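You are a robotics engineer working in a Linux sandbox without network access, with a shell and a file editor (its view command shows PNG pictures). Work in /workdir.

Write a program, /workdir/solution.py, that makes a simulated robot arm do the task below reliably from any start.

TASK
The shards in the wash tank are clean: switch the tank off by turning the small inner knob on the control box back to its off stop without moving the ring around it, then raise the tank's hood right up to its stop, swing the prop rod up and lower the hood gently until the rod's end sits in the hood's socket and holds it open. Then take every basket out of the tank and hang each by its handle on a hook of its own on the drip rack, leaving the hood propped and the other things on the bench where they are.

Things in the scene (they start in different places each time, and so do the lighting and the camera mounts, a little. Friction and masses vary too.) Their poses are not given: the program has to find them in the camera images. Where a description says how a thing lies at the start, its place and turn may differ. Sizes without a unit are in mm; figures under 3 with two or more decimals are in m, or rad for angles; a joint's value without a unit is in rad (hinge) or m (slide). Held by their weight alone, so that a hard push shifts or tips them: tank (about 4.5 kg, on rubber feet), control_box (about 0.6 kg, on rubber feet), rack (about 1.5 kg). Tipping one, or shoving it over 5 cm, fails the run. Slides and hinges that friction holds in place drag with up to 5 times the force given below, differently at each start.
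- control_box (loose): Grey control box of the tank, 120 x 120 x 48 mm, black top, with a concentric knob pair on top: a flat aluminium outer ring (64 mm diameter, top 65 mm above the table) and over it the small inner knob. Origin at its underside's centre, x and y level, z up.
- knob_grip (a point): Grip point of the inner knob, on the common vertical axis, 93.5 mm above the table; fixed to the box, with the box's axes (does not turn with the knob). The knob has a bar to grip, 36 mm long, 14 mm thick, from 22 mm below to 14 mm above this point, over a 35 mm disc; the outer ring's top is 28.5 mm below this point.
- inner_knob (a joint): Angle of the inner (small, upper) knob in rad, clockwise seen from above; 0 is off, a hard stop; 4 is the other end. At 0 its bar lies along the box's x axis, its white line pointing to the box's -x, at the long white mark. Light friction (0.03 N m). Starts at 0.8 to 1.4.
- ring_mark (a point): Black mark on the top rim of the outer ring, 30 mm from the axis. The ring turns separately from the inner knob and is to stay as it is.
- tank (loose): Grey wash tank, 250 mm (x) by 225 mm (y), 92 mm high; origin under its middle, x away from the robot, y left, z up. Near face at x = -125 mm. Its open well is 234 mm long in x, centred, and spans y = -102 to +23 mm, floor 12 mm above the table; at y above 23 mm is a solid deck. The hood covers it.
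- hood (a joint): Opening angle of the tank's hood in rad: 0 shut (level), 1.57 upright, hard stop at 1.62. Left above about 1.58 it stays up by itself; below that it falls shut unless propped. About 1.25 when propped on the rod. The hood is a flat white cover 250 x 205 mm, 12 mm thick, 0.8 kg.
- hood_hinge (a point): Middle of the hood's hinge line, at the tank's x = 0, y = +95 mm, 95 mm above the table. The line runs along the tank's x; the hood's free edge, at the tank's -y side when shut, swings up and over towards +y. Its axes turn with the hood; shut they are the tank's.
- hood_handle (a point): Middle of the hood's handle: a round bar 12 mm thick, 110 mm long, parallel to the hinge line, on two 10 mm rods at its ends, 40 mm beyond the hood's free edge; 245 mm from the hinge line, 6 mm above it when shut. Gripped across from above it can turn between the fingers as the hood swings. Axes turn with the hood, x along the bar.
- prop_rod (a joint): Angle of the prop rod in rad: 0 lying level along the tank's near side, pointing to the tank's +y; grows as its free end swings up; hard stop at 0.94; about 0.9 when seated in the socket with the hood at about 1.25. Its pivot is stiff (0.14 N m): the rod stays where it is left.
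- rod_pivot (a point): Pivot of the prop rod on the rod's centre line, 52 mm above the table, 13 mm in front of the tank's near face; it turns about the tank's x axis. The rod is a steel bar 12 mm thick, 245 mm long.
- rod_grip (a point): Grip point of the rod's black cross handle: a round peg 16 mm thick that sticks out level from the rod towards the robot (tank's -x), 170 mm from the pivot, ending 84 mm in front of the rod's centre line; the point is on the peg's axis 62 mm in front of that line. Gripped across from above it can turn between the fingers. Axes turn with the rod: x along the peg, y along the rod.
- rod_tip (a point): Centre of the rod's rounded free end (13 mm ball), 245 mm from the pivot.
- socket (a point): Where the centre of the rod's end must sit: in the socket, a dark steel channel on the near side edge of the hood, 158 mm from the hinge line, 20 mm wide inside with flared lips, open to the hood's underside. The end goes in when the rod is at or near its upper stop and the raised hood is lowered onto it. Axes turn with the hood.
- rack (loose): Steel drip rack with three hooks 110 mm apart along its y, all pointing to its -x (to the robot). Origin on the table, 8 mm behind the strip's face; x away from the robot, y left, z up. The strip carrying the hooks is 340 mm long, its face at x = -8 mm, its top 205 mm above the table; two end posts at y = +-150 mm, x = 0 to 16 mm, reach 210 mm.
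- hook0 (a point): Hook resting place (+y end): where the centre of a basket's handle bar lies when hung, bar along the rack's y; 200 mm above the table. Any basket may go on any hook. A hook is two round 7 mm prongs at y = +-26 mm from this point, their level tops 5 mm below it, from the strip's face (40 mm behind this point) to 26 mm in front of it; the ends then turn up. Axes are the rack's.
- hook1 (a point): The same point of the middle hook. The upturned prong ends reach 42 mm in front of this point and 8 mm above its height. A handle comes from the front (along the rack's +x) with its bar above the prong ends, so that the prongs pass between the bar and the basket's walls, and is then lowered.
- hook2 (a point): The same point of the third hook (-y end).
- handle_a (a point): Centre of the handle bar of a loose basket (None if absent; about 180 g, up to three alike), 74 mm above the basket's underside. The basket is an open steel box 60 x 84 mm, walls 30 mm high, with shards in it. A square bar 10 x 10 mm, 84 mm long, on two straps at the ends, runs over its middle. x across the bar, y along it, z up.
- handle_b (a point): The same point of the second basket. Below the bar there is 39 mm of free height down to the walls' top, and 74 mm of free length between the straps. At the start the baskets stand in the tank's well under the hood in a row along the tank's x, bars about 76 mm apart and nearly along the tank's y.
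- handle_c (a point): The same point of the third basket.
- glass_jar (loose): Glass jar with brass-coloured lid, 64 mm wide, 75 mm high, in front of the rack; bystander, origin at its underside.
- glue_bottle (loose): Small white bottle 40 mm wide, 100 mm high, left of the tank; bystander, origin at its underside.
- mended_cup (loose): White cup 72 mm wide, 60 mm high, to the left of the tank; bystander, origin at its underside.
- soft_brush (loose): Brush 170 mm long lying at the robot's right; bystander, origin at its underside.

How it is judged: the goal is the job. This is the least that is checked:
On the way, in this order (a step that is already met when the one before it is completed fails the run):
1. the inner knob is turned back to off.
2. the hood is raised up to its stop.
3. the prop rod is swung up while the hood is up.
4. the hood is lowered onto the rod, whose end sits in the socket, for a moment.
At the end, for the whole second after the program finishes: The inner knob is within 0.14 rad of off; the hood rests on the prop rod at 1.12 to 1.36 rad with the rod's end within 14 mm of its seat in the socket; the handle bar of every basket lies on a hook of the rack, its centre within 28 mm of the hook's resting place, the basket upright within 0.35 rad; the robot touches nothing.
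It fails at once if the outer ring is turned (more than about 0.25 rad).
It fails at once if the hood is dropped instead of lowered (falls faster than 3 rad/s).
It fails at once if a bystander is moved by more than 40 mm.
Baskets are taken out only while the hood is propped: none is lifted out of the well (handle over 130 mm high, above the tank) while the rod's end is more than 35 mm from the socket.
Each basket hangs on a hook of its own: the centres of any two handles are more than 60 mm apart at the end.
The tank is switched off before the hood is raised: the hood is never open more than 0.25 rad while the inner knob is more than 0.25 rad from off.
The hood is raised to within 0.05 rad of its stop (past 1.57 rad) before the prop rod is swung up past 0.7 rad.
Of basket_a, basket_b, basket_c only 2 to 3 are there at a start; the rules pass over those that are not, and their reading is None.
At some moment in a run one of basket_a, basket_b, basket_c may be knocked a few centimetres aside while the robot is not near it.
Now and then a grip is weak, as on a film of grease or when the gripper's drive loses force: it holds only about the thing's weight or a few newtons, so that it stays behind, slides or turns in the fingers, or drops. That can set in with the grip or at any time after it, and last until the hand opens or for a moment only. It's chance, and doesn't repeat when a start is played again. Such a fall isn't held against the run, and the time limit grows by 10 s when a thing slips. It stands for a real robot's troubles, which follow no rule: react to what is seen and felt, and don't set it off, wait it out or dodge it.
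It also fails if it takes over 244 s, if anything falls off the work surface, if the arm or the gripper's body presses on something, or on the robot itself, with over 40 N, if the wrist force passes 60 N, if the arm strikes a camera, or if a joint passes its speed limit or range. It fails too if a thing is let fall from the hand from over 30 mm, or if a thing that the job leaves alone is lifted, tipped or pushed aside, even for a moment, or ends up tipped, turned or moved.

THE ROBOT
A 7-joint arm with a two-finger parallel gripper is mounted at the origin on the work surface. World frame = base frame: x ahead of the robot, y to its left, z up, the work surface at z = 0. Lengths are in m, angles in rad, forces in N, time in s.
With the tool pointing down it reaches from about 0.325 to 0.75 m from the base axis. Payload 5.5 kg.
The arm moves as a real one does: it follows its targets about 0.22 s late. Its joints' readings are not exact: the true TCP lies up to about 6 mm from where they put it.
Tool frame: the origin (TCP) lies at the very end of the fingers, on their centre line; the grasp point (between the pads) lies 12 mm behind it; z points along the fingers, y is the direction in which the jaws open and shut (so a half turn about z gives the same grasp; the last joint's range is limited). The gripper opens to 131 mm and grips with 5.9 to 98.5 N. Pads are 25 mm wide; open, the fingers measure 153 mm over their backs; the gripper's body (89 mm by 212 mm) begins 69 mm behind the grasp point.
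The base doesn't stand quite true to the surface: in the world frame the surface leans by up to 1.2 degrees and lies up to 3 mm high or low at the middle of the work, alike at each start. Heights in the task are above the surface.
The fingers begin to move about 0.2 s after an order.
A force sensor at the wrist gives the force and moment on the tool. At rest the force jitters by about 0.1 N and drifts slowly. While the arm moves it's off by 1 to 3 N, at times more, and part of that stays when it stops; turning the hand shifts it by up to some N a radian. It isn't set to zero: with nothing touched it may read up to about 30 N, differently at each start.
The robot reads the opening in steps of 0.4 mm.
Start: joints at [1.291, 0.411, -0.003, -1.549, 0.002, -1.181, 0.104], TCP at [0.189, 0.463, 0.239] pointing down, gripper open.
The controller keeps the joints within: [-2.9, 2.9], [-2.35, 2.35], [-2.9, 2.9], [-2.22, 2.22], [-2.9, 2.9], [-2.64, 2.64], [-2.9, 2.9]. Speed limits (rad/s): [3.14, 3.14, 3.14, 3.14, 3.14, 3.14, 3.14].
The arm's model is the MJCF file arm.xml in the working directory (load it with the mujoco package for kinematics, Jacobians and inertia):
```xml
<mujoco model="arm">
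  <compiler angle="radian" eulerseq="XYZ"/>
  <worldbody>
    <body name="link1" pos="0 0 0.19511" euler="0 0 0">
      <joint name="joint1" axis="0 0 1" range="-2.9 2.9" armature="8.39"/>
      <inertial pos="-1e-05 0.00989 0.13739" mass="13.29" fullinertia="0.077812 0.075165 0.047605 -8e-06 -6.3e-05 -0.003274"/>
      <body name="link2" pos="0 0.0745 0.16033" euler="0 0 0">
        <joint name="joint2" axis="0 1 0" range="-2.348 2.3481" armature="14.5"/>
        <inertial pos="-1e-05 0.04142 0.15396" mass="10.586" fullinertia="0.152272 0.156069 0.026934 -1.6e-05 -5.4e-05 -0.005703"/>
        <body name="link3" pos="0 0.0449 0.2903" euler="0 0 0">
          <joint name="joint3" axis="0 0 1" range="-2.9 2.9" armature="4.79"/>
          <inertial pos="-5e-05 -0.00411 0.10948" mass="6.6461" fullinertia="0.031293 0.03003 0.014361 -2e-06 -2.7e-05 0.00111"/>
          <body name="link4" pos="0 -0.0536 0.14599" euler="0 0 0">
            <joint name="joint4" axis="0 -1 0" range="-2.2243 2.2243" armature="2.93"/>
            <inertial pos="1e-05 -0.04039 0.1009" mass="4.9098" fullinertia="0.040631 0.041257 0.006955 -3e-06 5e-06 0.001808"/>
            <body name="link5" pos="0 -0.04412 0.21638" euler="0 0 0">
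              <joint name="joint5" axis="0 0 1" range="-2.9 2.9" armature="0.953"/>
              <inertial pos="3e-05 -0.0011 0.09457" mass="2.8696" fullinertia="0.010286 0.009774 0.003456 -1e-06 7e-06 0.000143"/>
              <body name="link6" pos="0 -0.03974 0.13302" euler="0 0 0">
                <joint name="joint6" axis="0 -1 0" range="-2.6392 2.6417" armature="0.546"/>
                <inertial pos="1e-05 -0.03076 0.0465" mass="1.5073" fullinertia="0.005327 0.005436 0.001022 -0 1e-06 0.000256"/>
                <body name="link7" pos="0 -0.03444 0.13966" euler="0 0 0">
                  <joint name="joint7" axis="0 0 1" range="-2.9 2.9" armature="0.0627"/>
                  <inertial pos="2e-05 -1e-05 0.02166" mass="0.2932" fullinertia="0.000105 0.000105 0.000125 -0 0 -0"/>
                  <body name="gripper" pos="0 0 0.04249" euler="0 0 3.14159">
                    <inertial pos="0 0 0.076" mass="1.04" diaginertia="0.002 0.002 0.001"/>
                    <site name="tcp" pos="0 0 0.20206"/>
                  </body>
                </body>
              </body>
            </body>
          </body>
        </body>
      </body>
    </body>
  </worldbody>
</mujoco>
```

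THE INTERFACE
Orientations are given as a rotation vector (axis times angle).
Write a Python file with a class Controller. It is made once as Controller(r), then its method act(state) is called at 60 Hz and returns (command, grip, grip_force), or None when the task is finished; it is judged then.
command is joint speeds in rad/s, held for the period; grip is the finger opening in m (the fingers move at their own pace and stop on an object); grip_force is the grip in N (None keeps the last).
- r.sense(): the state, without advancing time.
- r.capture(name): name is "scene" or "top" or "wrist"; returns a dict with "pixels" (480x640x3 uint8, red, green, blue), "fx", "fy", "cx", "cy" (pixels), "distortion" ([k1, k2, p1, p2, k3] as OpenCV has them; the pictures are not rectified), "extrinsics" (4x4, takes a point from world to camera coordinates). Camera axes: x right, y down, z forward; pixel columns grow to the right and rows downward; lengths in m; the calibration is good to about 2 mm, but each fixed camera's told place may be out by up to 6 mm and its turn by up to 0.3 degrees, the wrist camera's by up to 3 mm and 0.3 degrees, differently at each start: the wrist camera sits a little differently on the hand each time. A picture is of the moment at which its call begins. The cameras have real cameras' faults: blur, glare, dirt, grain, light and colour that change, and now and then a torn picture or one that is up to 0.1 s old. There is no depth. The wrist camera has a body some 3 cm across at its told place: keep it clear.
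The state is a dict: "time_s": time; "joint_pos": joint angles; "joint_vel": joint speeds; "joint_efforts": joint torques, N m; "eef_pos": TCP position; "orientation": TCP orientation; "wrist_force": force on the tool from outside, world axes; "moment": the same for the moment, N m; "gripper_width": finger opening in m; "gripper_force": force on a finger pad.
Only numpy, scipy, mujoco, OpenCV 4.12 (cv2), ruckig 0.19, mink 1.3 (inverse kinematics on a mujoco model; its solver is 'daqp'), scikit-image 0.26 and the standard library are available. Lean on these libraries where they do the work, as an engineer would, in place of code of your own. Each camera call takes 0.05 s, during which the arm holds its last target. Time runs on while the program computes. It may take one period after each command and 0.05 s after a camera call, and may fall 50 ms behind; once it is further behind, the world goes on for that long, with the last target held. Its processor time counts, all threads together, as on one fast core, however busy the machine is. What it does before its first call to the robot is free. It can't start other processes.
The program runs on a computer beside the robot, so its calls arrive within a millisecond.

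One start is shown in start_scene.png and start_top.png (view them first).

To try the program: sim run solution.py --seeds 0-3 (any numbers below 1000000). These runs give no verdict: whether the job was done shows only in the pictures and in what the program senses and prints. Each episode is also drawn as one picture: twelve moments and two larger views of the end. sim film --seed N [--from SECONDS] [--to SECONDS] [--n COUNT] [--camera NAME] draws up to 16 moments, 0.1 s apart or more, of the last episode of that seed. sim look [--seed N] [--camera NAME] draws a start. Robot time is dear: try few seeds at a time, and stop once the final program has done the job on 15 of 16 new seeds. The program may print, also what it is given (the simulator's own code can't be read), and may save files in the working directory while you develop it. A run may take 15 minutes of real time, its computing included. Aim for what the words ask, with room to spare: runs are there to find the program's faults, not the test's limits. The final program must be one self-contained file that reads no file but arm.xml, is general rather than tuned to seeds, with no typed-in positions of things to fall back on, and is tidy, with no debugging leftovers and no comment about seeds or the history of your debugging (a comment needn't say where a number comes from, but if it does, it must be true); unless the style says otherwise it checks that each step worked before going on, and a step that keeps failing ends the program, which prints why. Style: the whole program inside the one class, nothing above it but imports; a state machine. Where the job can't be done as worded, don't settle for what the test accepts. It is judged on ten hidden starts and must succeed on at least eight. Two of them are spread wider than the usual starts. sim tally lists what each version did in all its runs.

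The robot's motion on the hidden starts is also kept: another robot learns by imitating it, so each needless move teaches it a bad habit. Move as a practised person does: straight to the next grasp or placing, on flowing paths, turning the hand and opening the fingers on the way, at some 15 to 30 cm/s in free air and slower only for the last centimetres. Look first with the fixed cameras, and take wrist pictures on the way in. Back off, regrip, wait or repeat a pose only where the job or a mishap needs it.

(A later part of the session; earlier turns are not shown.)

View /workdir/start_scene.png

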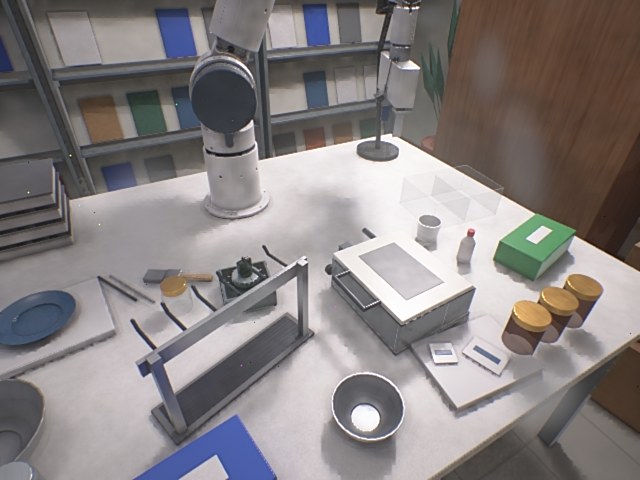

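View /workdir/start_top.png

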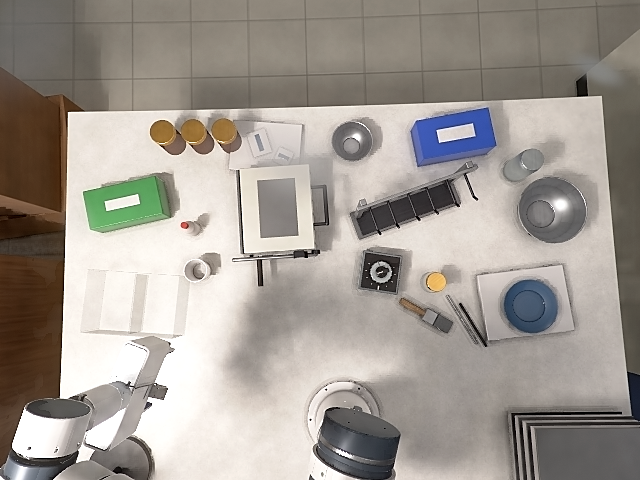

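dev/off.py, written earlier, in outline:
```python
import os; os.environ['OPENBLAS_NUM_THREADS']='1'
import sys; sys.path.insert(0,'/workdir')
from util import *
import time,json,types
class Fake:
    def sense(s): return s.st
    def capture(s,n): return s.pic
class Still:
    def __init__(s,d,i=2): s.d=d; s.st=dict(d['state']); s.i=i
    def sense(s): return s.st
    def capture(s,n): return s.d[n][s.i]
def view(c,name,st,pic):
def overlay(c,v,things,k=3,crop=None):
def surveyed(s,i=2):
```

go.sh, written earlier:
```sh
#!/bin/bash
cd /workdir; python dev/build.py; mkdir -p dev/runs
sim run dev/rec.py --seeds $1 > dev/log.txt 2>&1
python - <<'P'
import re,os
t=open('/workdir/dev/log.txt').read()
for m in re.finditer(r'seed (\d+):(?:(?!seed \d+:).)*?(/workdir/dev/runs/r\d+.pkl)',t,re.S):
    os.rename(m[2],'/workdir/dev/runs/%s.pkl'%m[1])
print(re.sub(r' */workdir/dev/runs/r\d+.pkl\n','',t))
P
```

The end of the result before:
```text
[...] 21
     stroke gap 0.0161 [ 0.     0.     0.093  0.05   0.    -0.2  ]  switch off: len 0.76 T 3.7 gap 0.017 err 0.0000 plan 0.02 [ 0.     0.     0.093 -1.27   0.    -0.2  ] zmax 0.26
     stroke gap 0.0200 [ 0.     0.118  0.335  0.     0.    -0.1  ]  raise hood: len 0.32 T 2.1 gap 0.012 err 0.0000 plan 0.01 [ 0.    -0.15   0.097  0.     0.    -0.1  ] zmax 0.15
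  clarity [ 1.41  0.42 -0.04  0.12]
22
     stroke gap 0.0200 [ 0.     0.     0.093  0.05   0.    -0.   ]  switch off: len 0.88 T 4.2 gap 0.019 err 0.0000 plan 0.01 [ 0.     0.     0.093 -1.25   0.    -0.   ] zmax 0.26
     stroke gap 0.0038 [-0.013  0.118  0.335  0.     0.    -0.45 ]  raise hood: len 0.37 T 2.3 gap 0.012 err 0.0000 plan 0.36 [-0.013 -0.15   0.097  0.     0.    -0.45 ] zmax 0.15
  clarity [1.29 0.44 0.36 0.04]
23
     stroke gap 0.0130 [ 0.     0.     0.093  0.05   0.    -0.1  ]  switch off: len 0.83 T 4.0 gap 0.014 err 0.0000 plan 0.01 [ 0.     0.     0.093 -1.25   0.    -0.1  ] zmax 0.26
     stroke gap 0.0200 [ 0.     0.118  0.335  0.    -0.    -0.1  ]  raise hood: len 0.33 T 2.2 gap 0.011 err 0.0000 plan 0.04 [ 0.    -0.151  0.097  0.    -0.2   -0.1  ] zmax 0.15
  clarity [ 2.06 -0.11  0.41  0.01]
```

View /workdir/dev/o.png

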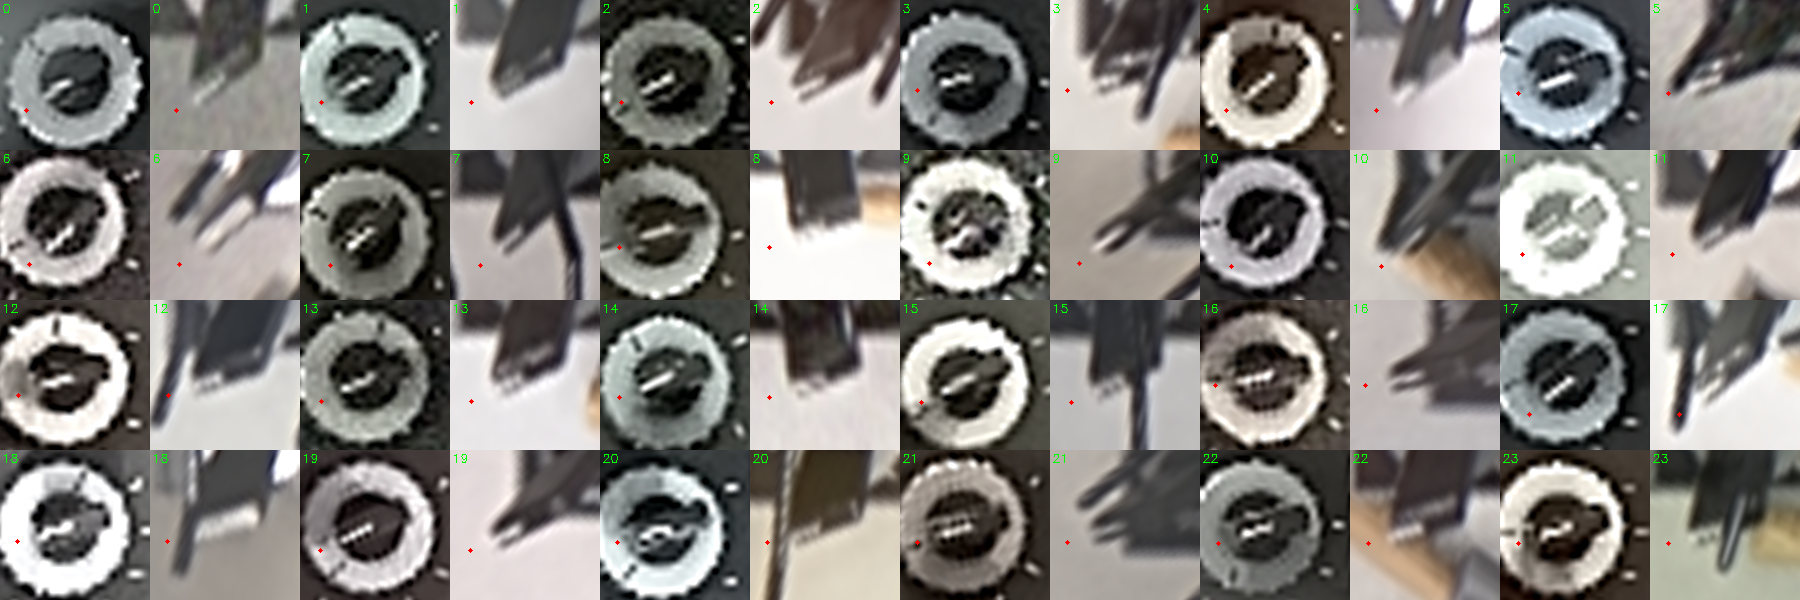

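```bash
cd /workdir; dev/go.sh 11
```

```text
seed 11: ran (33.93 s, 0.37 s of it while the program computed)
  peaks (forces smoothed over 0.04 s; joint_speed as a share of its limit): {'wrist_N': 28.13, 'joint_speed': 0.45}
  printed:
    [0.0 switch off] knob -0.005309464551434218 0.013788
    [[ 0.0004 -0.15    0.097   0.      0.     -0.1   ]
     [ 0.0004  0.1179  0.335   0.      0.     -0.1   ]]
    [7.0 raise hood] hood None 1.6013343863639289
    [[-0.202   0.0612  0.0482  0.      0.3     0.    ]
     [-0.202  -0.0127  0.1884  0.      0.3     0.    ]]
    [12.7 raise rod] rod None 0.9276346087217503
    [18.5 prop hood] prop stop 1.2297789562069237 0.92187537269995
    [24.8 pick] [32.2 done] The job is done.
seed 11 drawn, picture: /workdir/pics/film_29_11.png
1 run
```

```bash
cd /workdir/dev; cat > plot.py <<'E'
from off import *
from scipy.spatial.transform import Rotation as Rot
A,P=readrun(sys.argv[1]); t0,t1=(map(float,sys.argv[2:4]) if len(sys.argv)>2 else (0,999))
A=[a for a in A if t0<=a[1]['time_s']<=t1]
T=np.array([a[1]['time_s'] for a in A]); g=lambda k: np.array([a[1][k] for a in A])
F=g('wrist_force'); F=F-F[0]; M=g('moment'); M=M-M[0]; X=g('eef_pos'); V=np.r_[0,np.linalg.norm(np.diff(X,axis=0),axis=1)/np.diff(T)]
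rows=[('force',F,-30,30),('moment z',M[:,2:],-.6,.6),('speed',V[:,None],0,.4),('width mm, pad N',np.c_[g('gripper_width')*1000,g('gripper_force')],0,60),('give mm',np.array([a[5] for a in A])*1000,-6,6)]
W,H=1900,230; im=np.full((H*len(rows),W,3),255,np.uint8); xs=(T-T[0])/(T[-1]-T[0])*(W-50)+45
for k,(n,Y,lo,hi) in enumerate(rows):
    f=lambda y: k*H+H-10-(np.clip(y,lo,hi)-lo)/(hi-lo)*(H-25)
    for y in np.linspace(lo,hi,7): cv2.line(im,(45,int(f(y))),(W,int(f(y))),(215,)*3); cv2.putText(im,'%.3g'%y,(0,int(f(y))),0,.4,(0,0,0))
    for c,y in zip([(220,0,0),(0,150,0),(0,0,220)],Y.T): cv2.polylines(im,[np.c_[xs,f(y)].astype(np.int32)],0,c,1,cv2.LINE_AA)
    cv2.putText(im,n,(60,k*H+25),0,.6,(0,0,0))
for t in np.arange(np.ceil(T[0]),T[-1],1 if T[-1]-T[0]<45 else 2): x=int(np.interp(t,T,xs)); cv2.line(im,(x,0),(x,len(im)),(225,)*3); cv2.putText(im,'%d'%t,(x,12),0,.4,(0,0,0))
save('dev/plot.png',im)
E
python plot.py 11
```

View /workdir/pics/film_29_11.png

View /workdir/dev/plot.png

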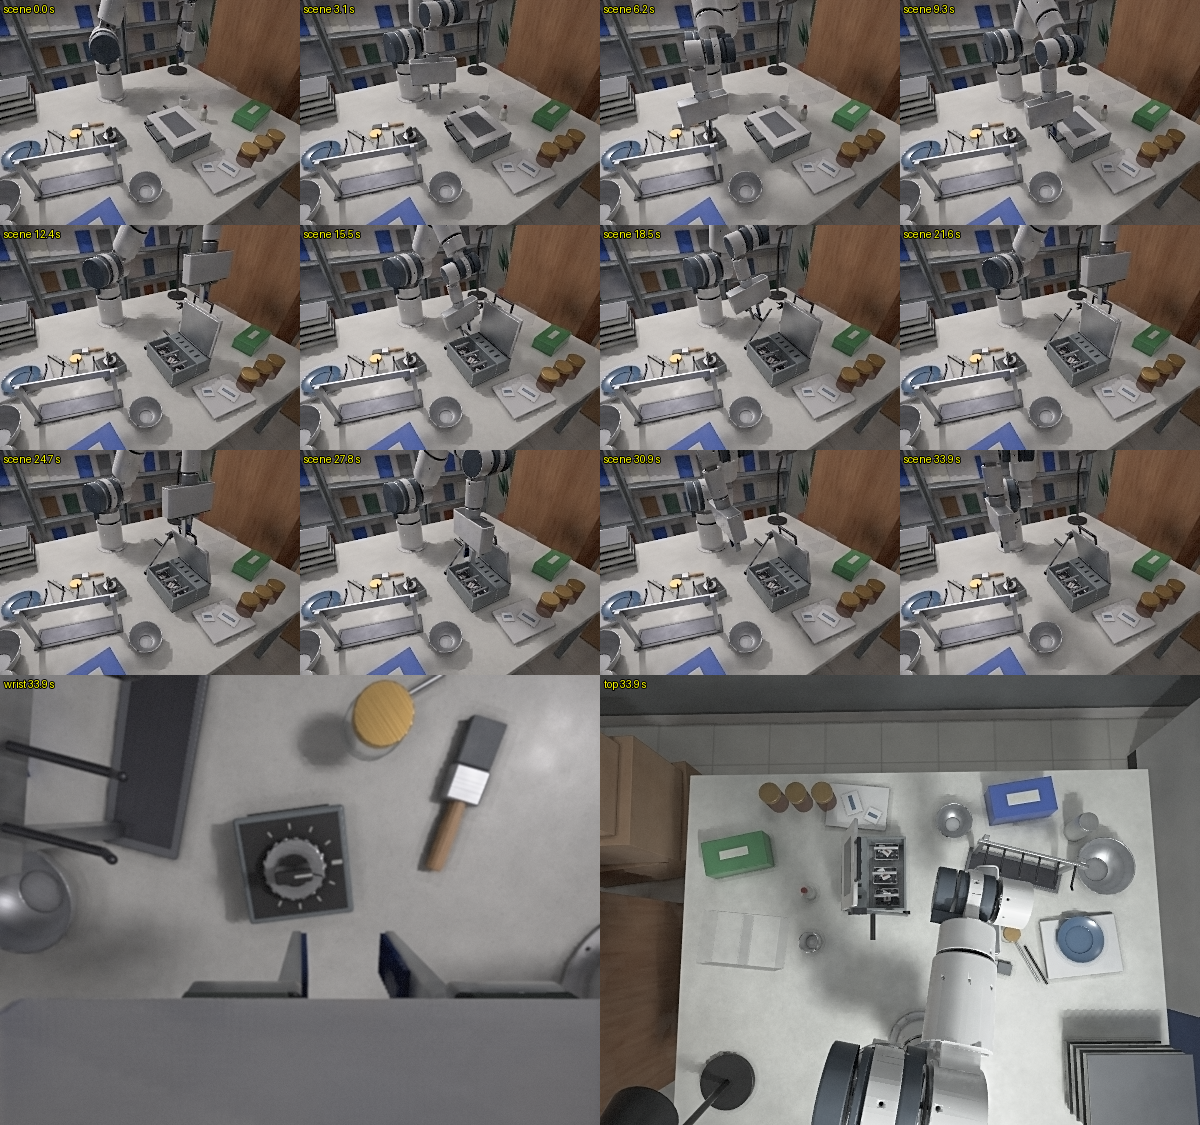

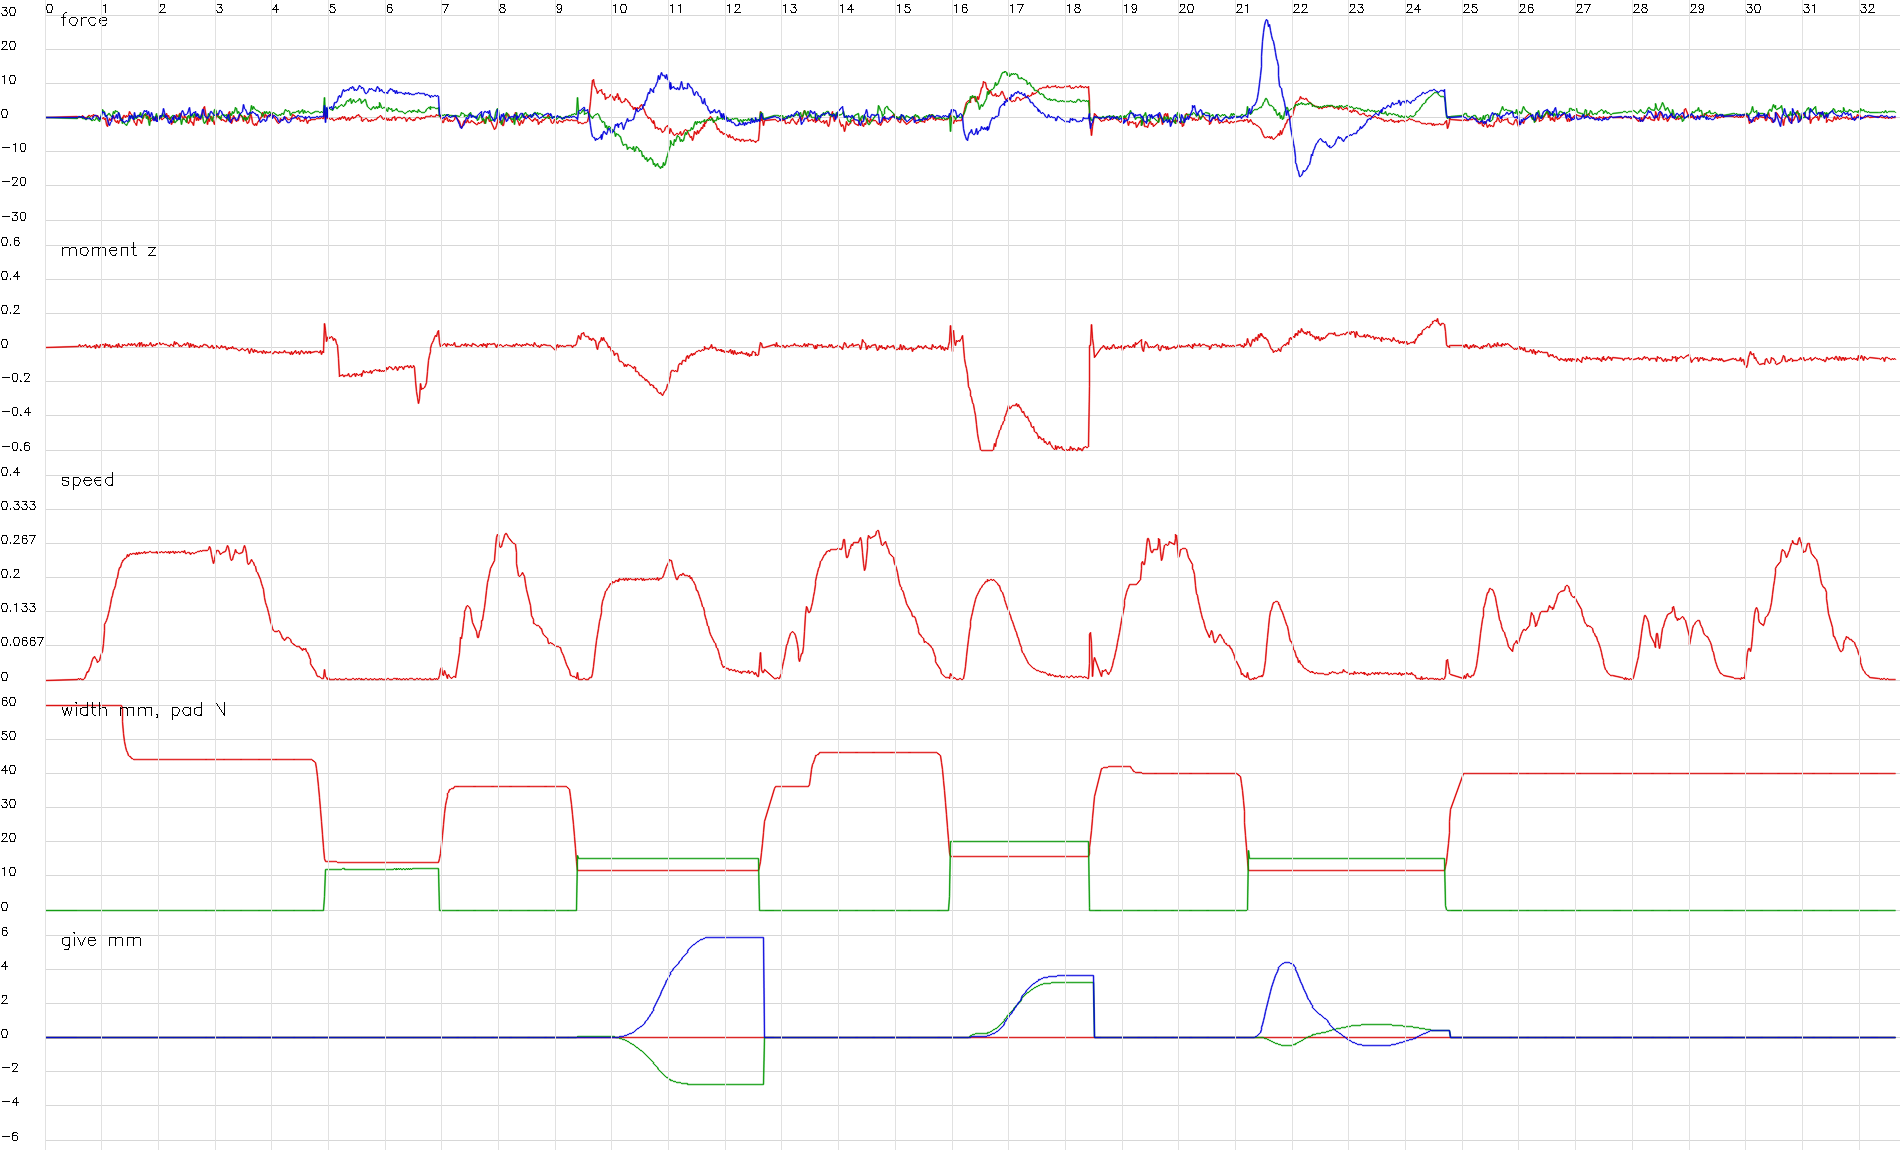

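```bash
cd /workdir/dev; cat > t5.py <<'E'
from off import *
A,P=readrun(11); c=Controller(Fake())
for i,p in enumerate(P): print(i,p[1],'%.1f'%p[2]['time_s'],p[6],end=' | ')
def V(i):
    p=P[i]; c.x=p[4].copy(); return view(c,p[1],p[2],p[3])
tops=[i for i,p in enumerate(P) if p[1]=='top'];wr=[i for i,p in enumerate(P) if p[1]=='wrist' and p[2]['time_s']>27];sc=[i for i,p in enumerate(P) if p[1]=='scene']
save('dev/o.png',tile([cv2.resize(P[i][3]['pixels'][130:290,210:370],None,fx=4,fy=4,interpolation=cv2.INTER_CUBIC) for i in [tops[2],tops[3],tops[4],tops[-1]]]+[cv2.resize(P[i][3]['pixels'][170:370,290:490],None,fx=3.2,fy=3.2,interpolation=cv2.INTER_CUBIC) for i in [tops[3]+1,sc[-1]]],3))
save('dev/o2.png',tile([overlay(c,V(i),['tank','hood','rod'],2,(100,0,600,350)) for i in wr[:4]],2))
E
python t5.py
```

View /workdir/dev/o.png

View /workdir/dev/o2.png

```text
0 wrist 0.0 survey | 1 scene 0.1 survey | 2 top 0.1 survey | 3 top 0.5 survey | 4 scene 0.5 survey | 5 scene 2.8 switch off | 6 wrist 3.1 switch off | 7 scene 3.4 switch off | 8 wrist 3.7 switch off | 9 scene 4.0 switch off | 10 wrist 4.4 switch off | 11 scene 4.7 switch off | 12 scene 7.2 raise hood | 13 wrist 7.5 raise hood | 14 scene 7.9 raise hood | 15 wrist 8.2 raise hood | 16 scene 8.5 raise hood | 17 wrist 8.8 raise hood | 18 scene 9.2 raise hood | 19 top 12.7 raise hood | 20 scene 12.7 raise hood | 21 scene 14.0 raise rod | 22 wrist 14.3 raise rod | 23 scene 14.6 raise rod | 24 wrist 14.9 raise rod | 25 scene 15.2 raise rod | 26 scene 15.7 raise rod | 27 top 18.5 raise rod | 28 scene 18.6 raise rod | 29 scene 19.2 prop hood | 30 wrist 19.6 prop hood | 31 scene 19.9 prop hood | 32 wrist 20.2 prop hood | 33 scene 20.5 prop hood | 34 scene 21.0 prop hood | 35 top 24.8 prop hood | 36 scene 24.9 prop hood | 37 top 24.9 prop hood | 38 scene 24.9 prop hood | 39 scene 25.8 pick | 40 wrist 26.1 pick | 41 scene 26.4 pick | 42 wrist 26.7 pick | 43 scene 27.0 pick | 44 top 27.6 pick | 45 scene 27.7 pick | 46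 wrist 27.8 pick | 47 scene 28.0 pick | 48 wrist 28.3 pick | 49 scene 28.6 pick | 50 wrist 28.9 pick | 51 top 29.6 pick | 52 scene 29.7 pick | 53 wrist 29.7 pick | 54 scene 30.2 pick | 55 wrist 30.6 pick | 56 scene 30.9 pick | 57 wrist 31.2 pick | 58 scene 31.5 pick | 59 top 32.2 pick | 60 scene 32.2 pick | 61 wrist 32.3 pick |
```

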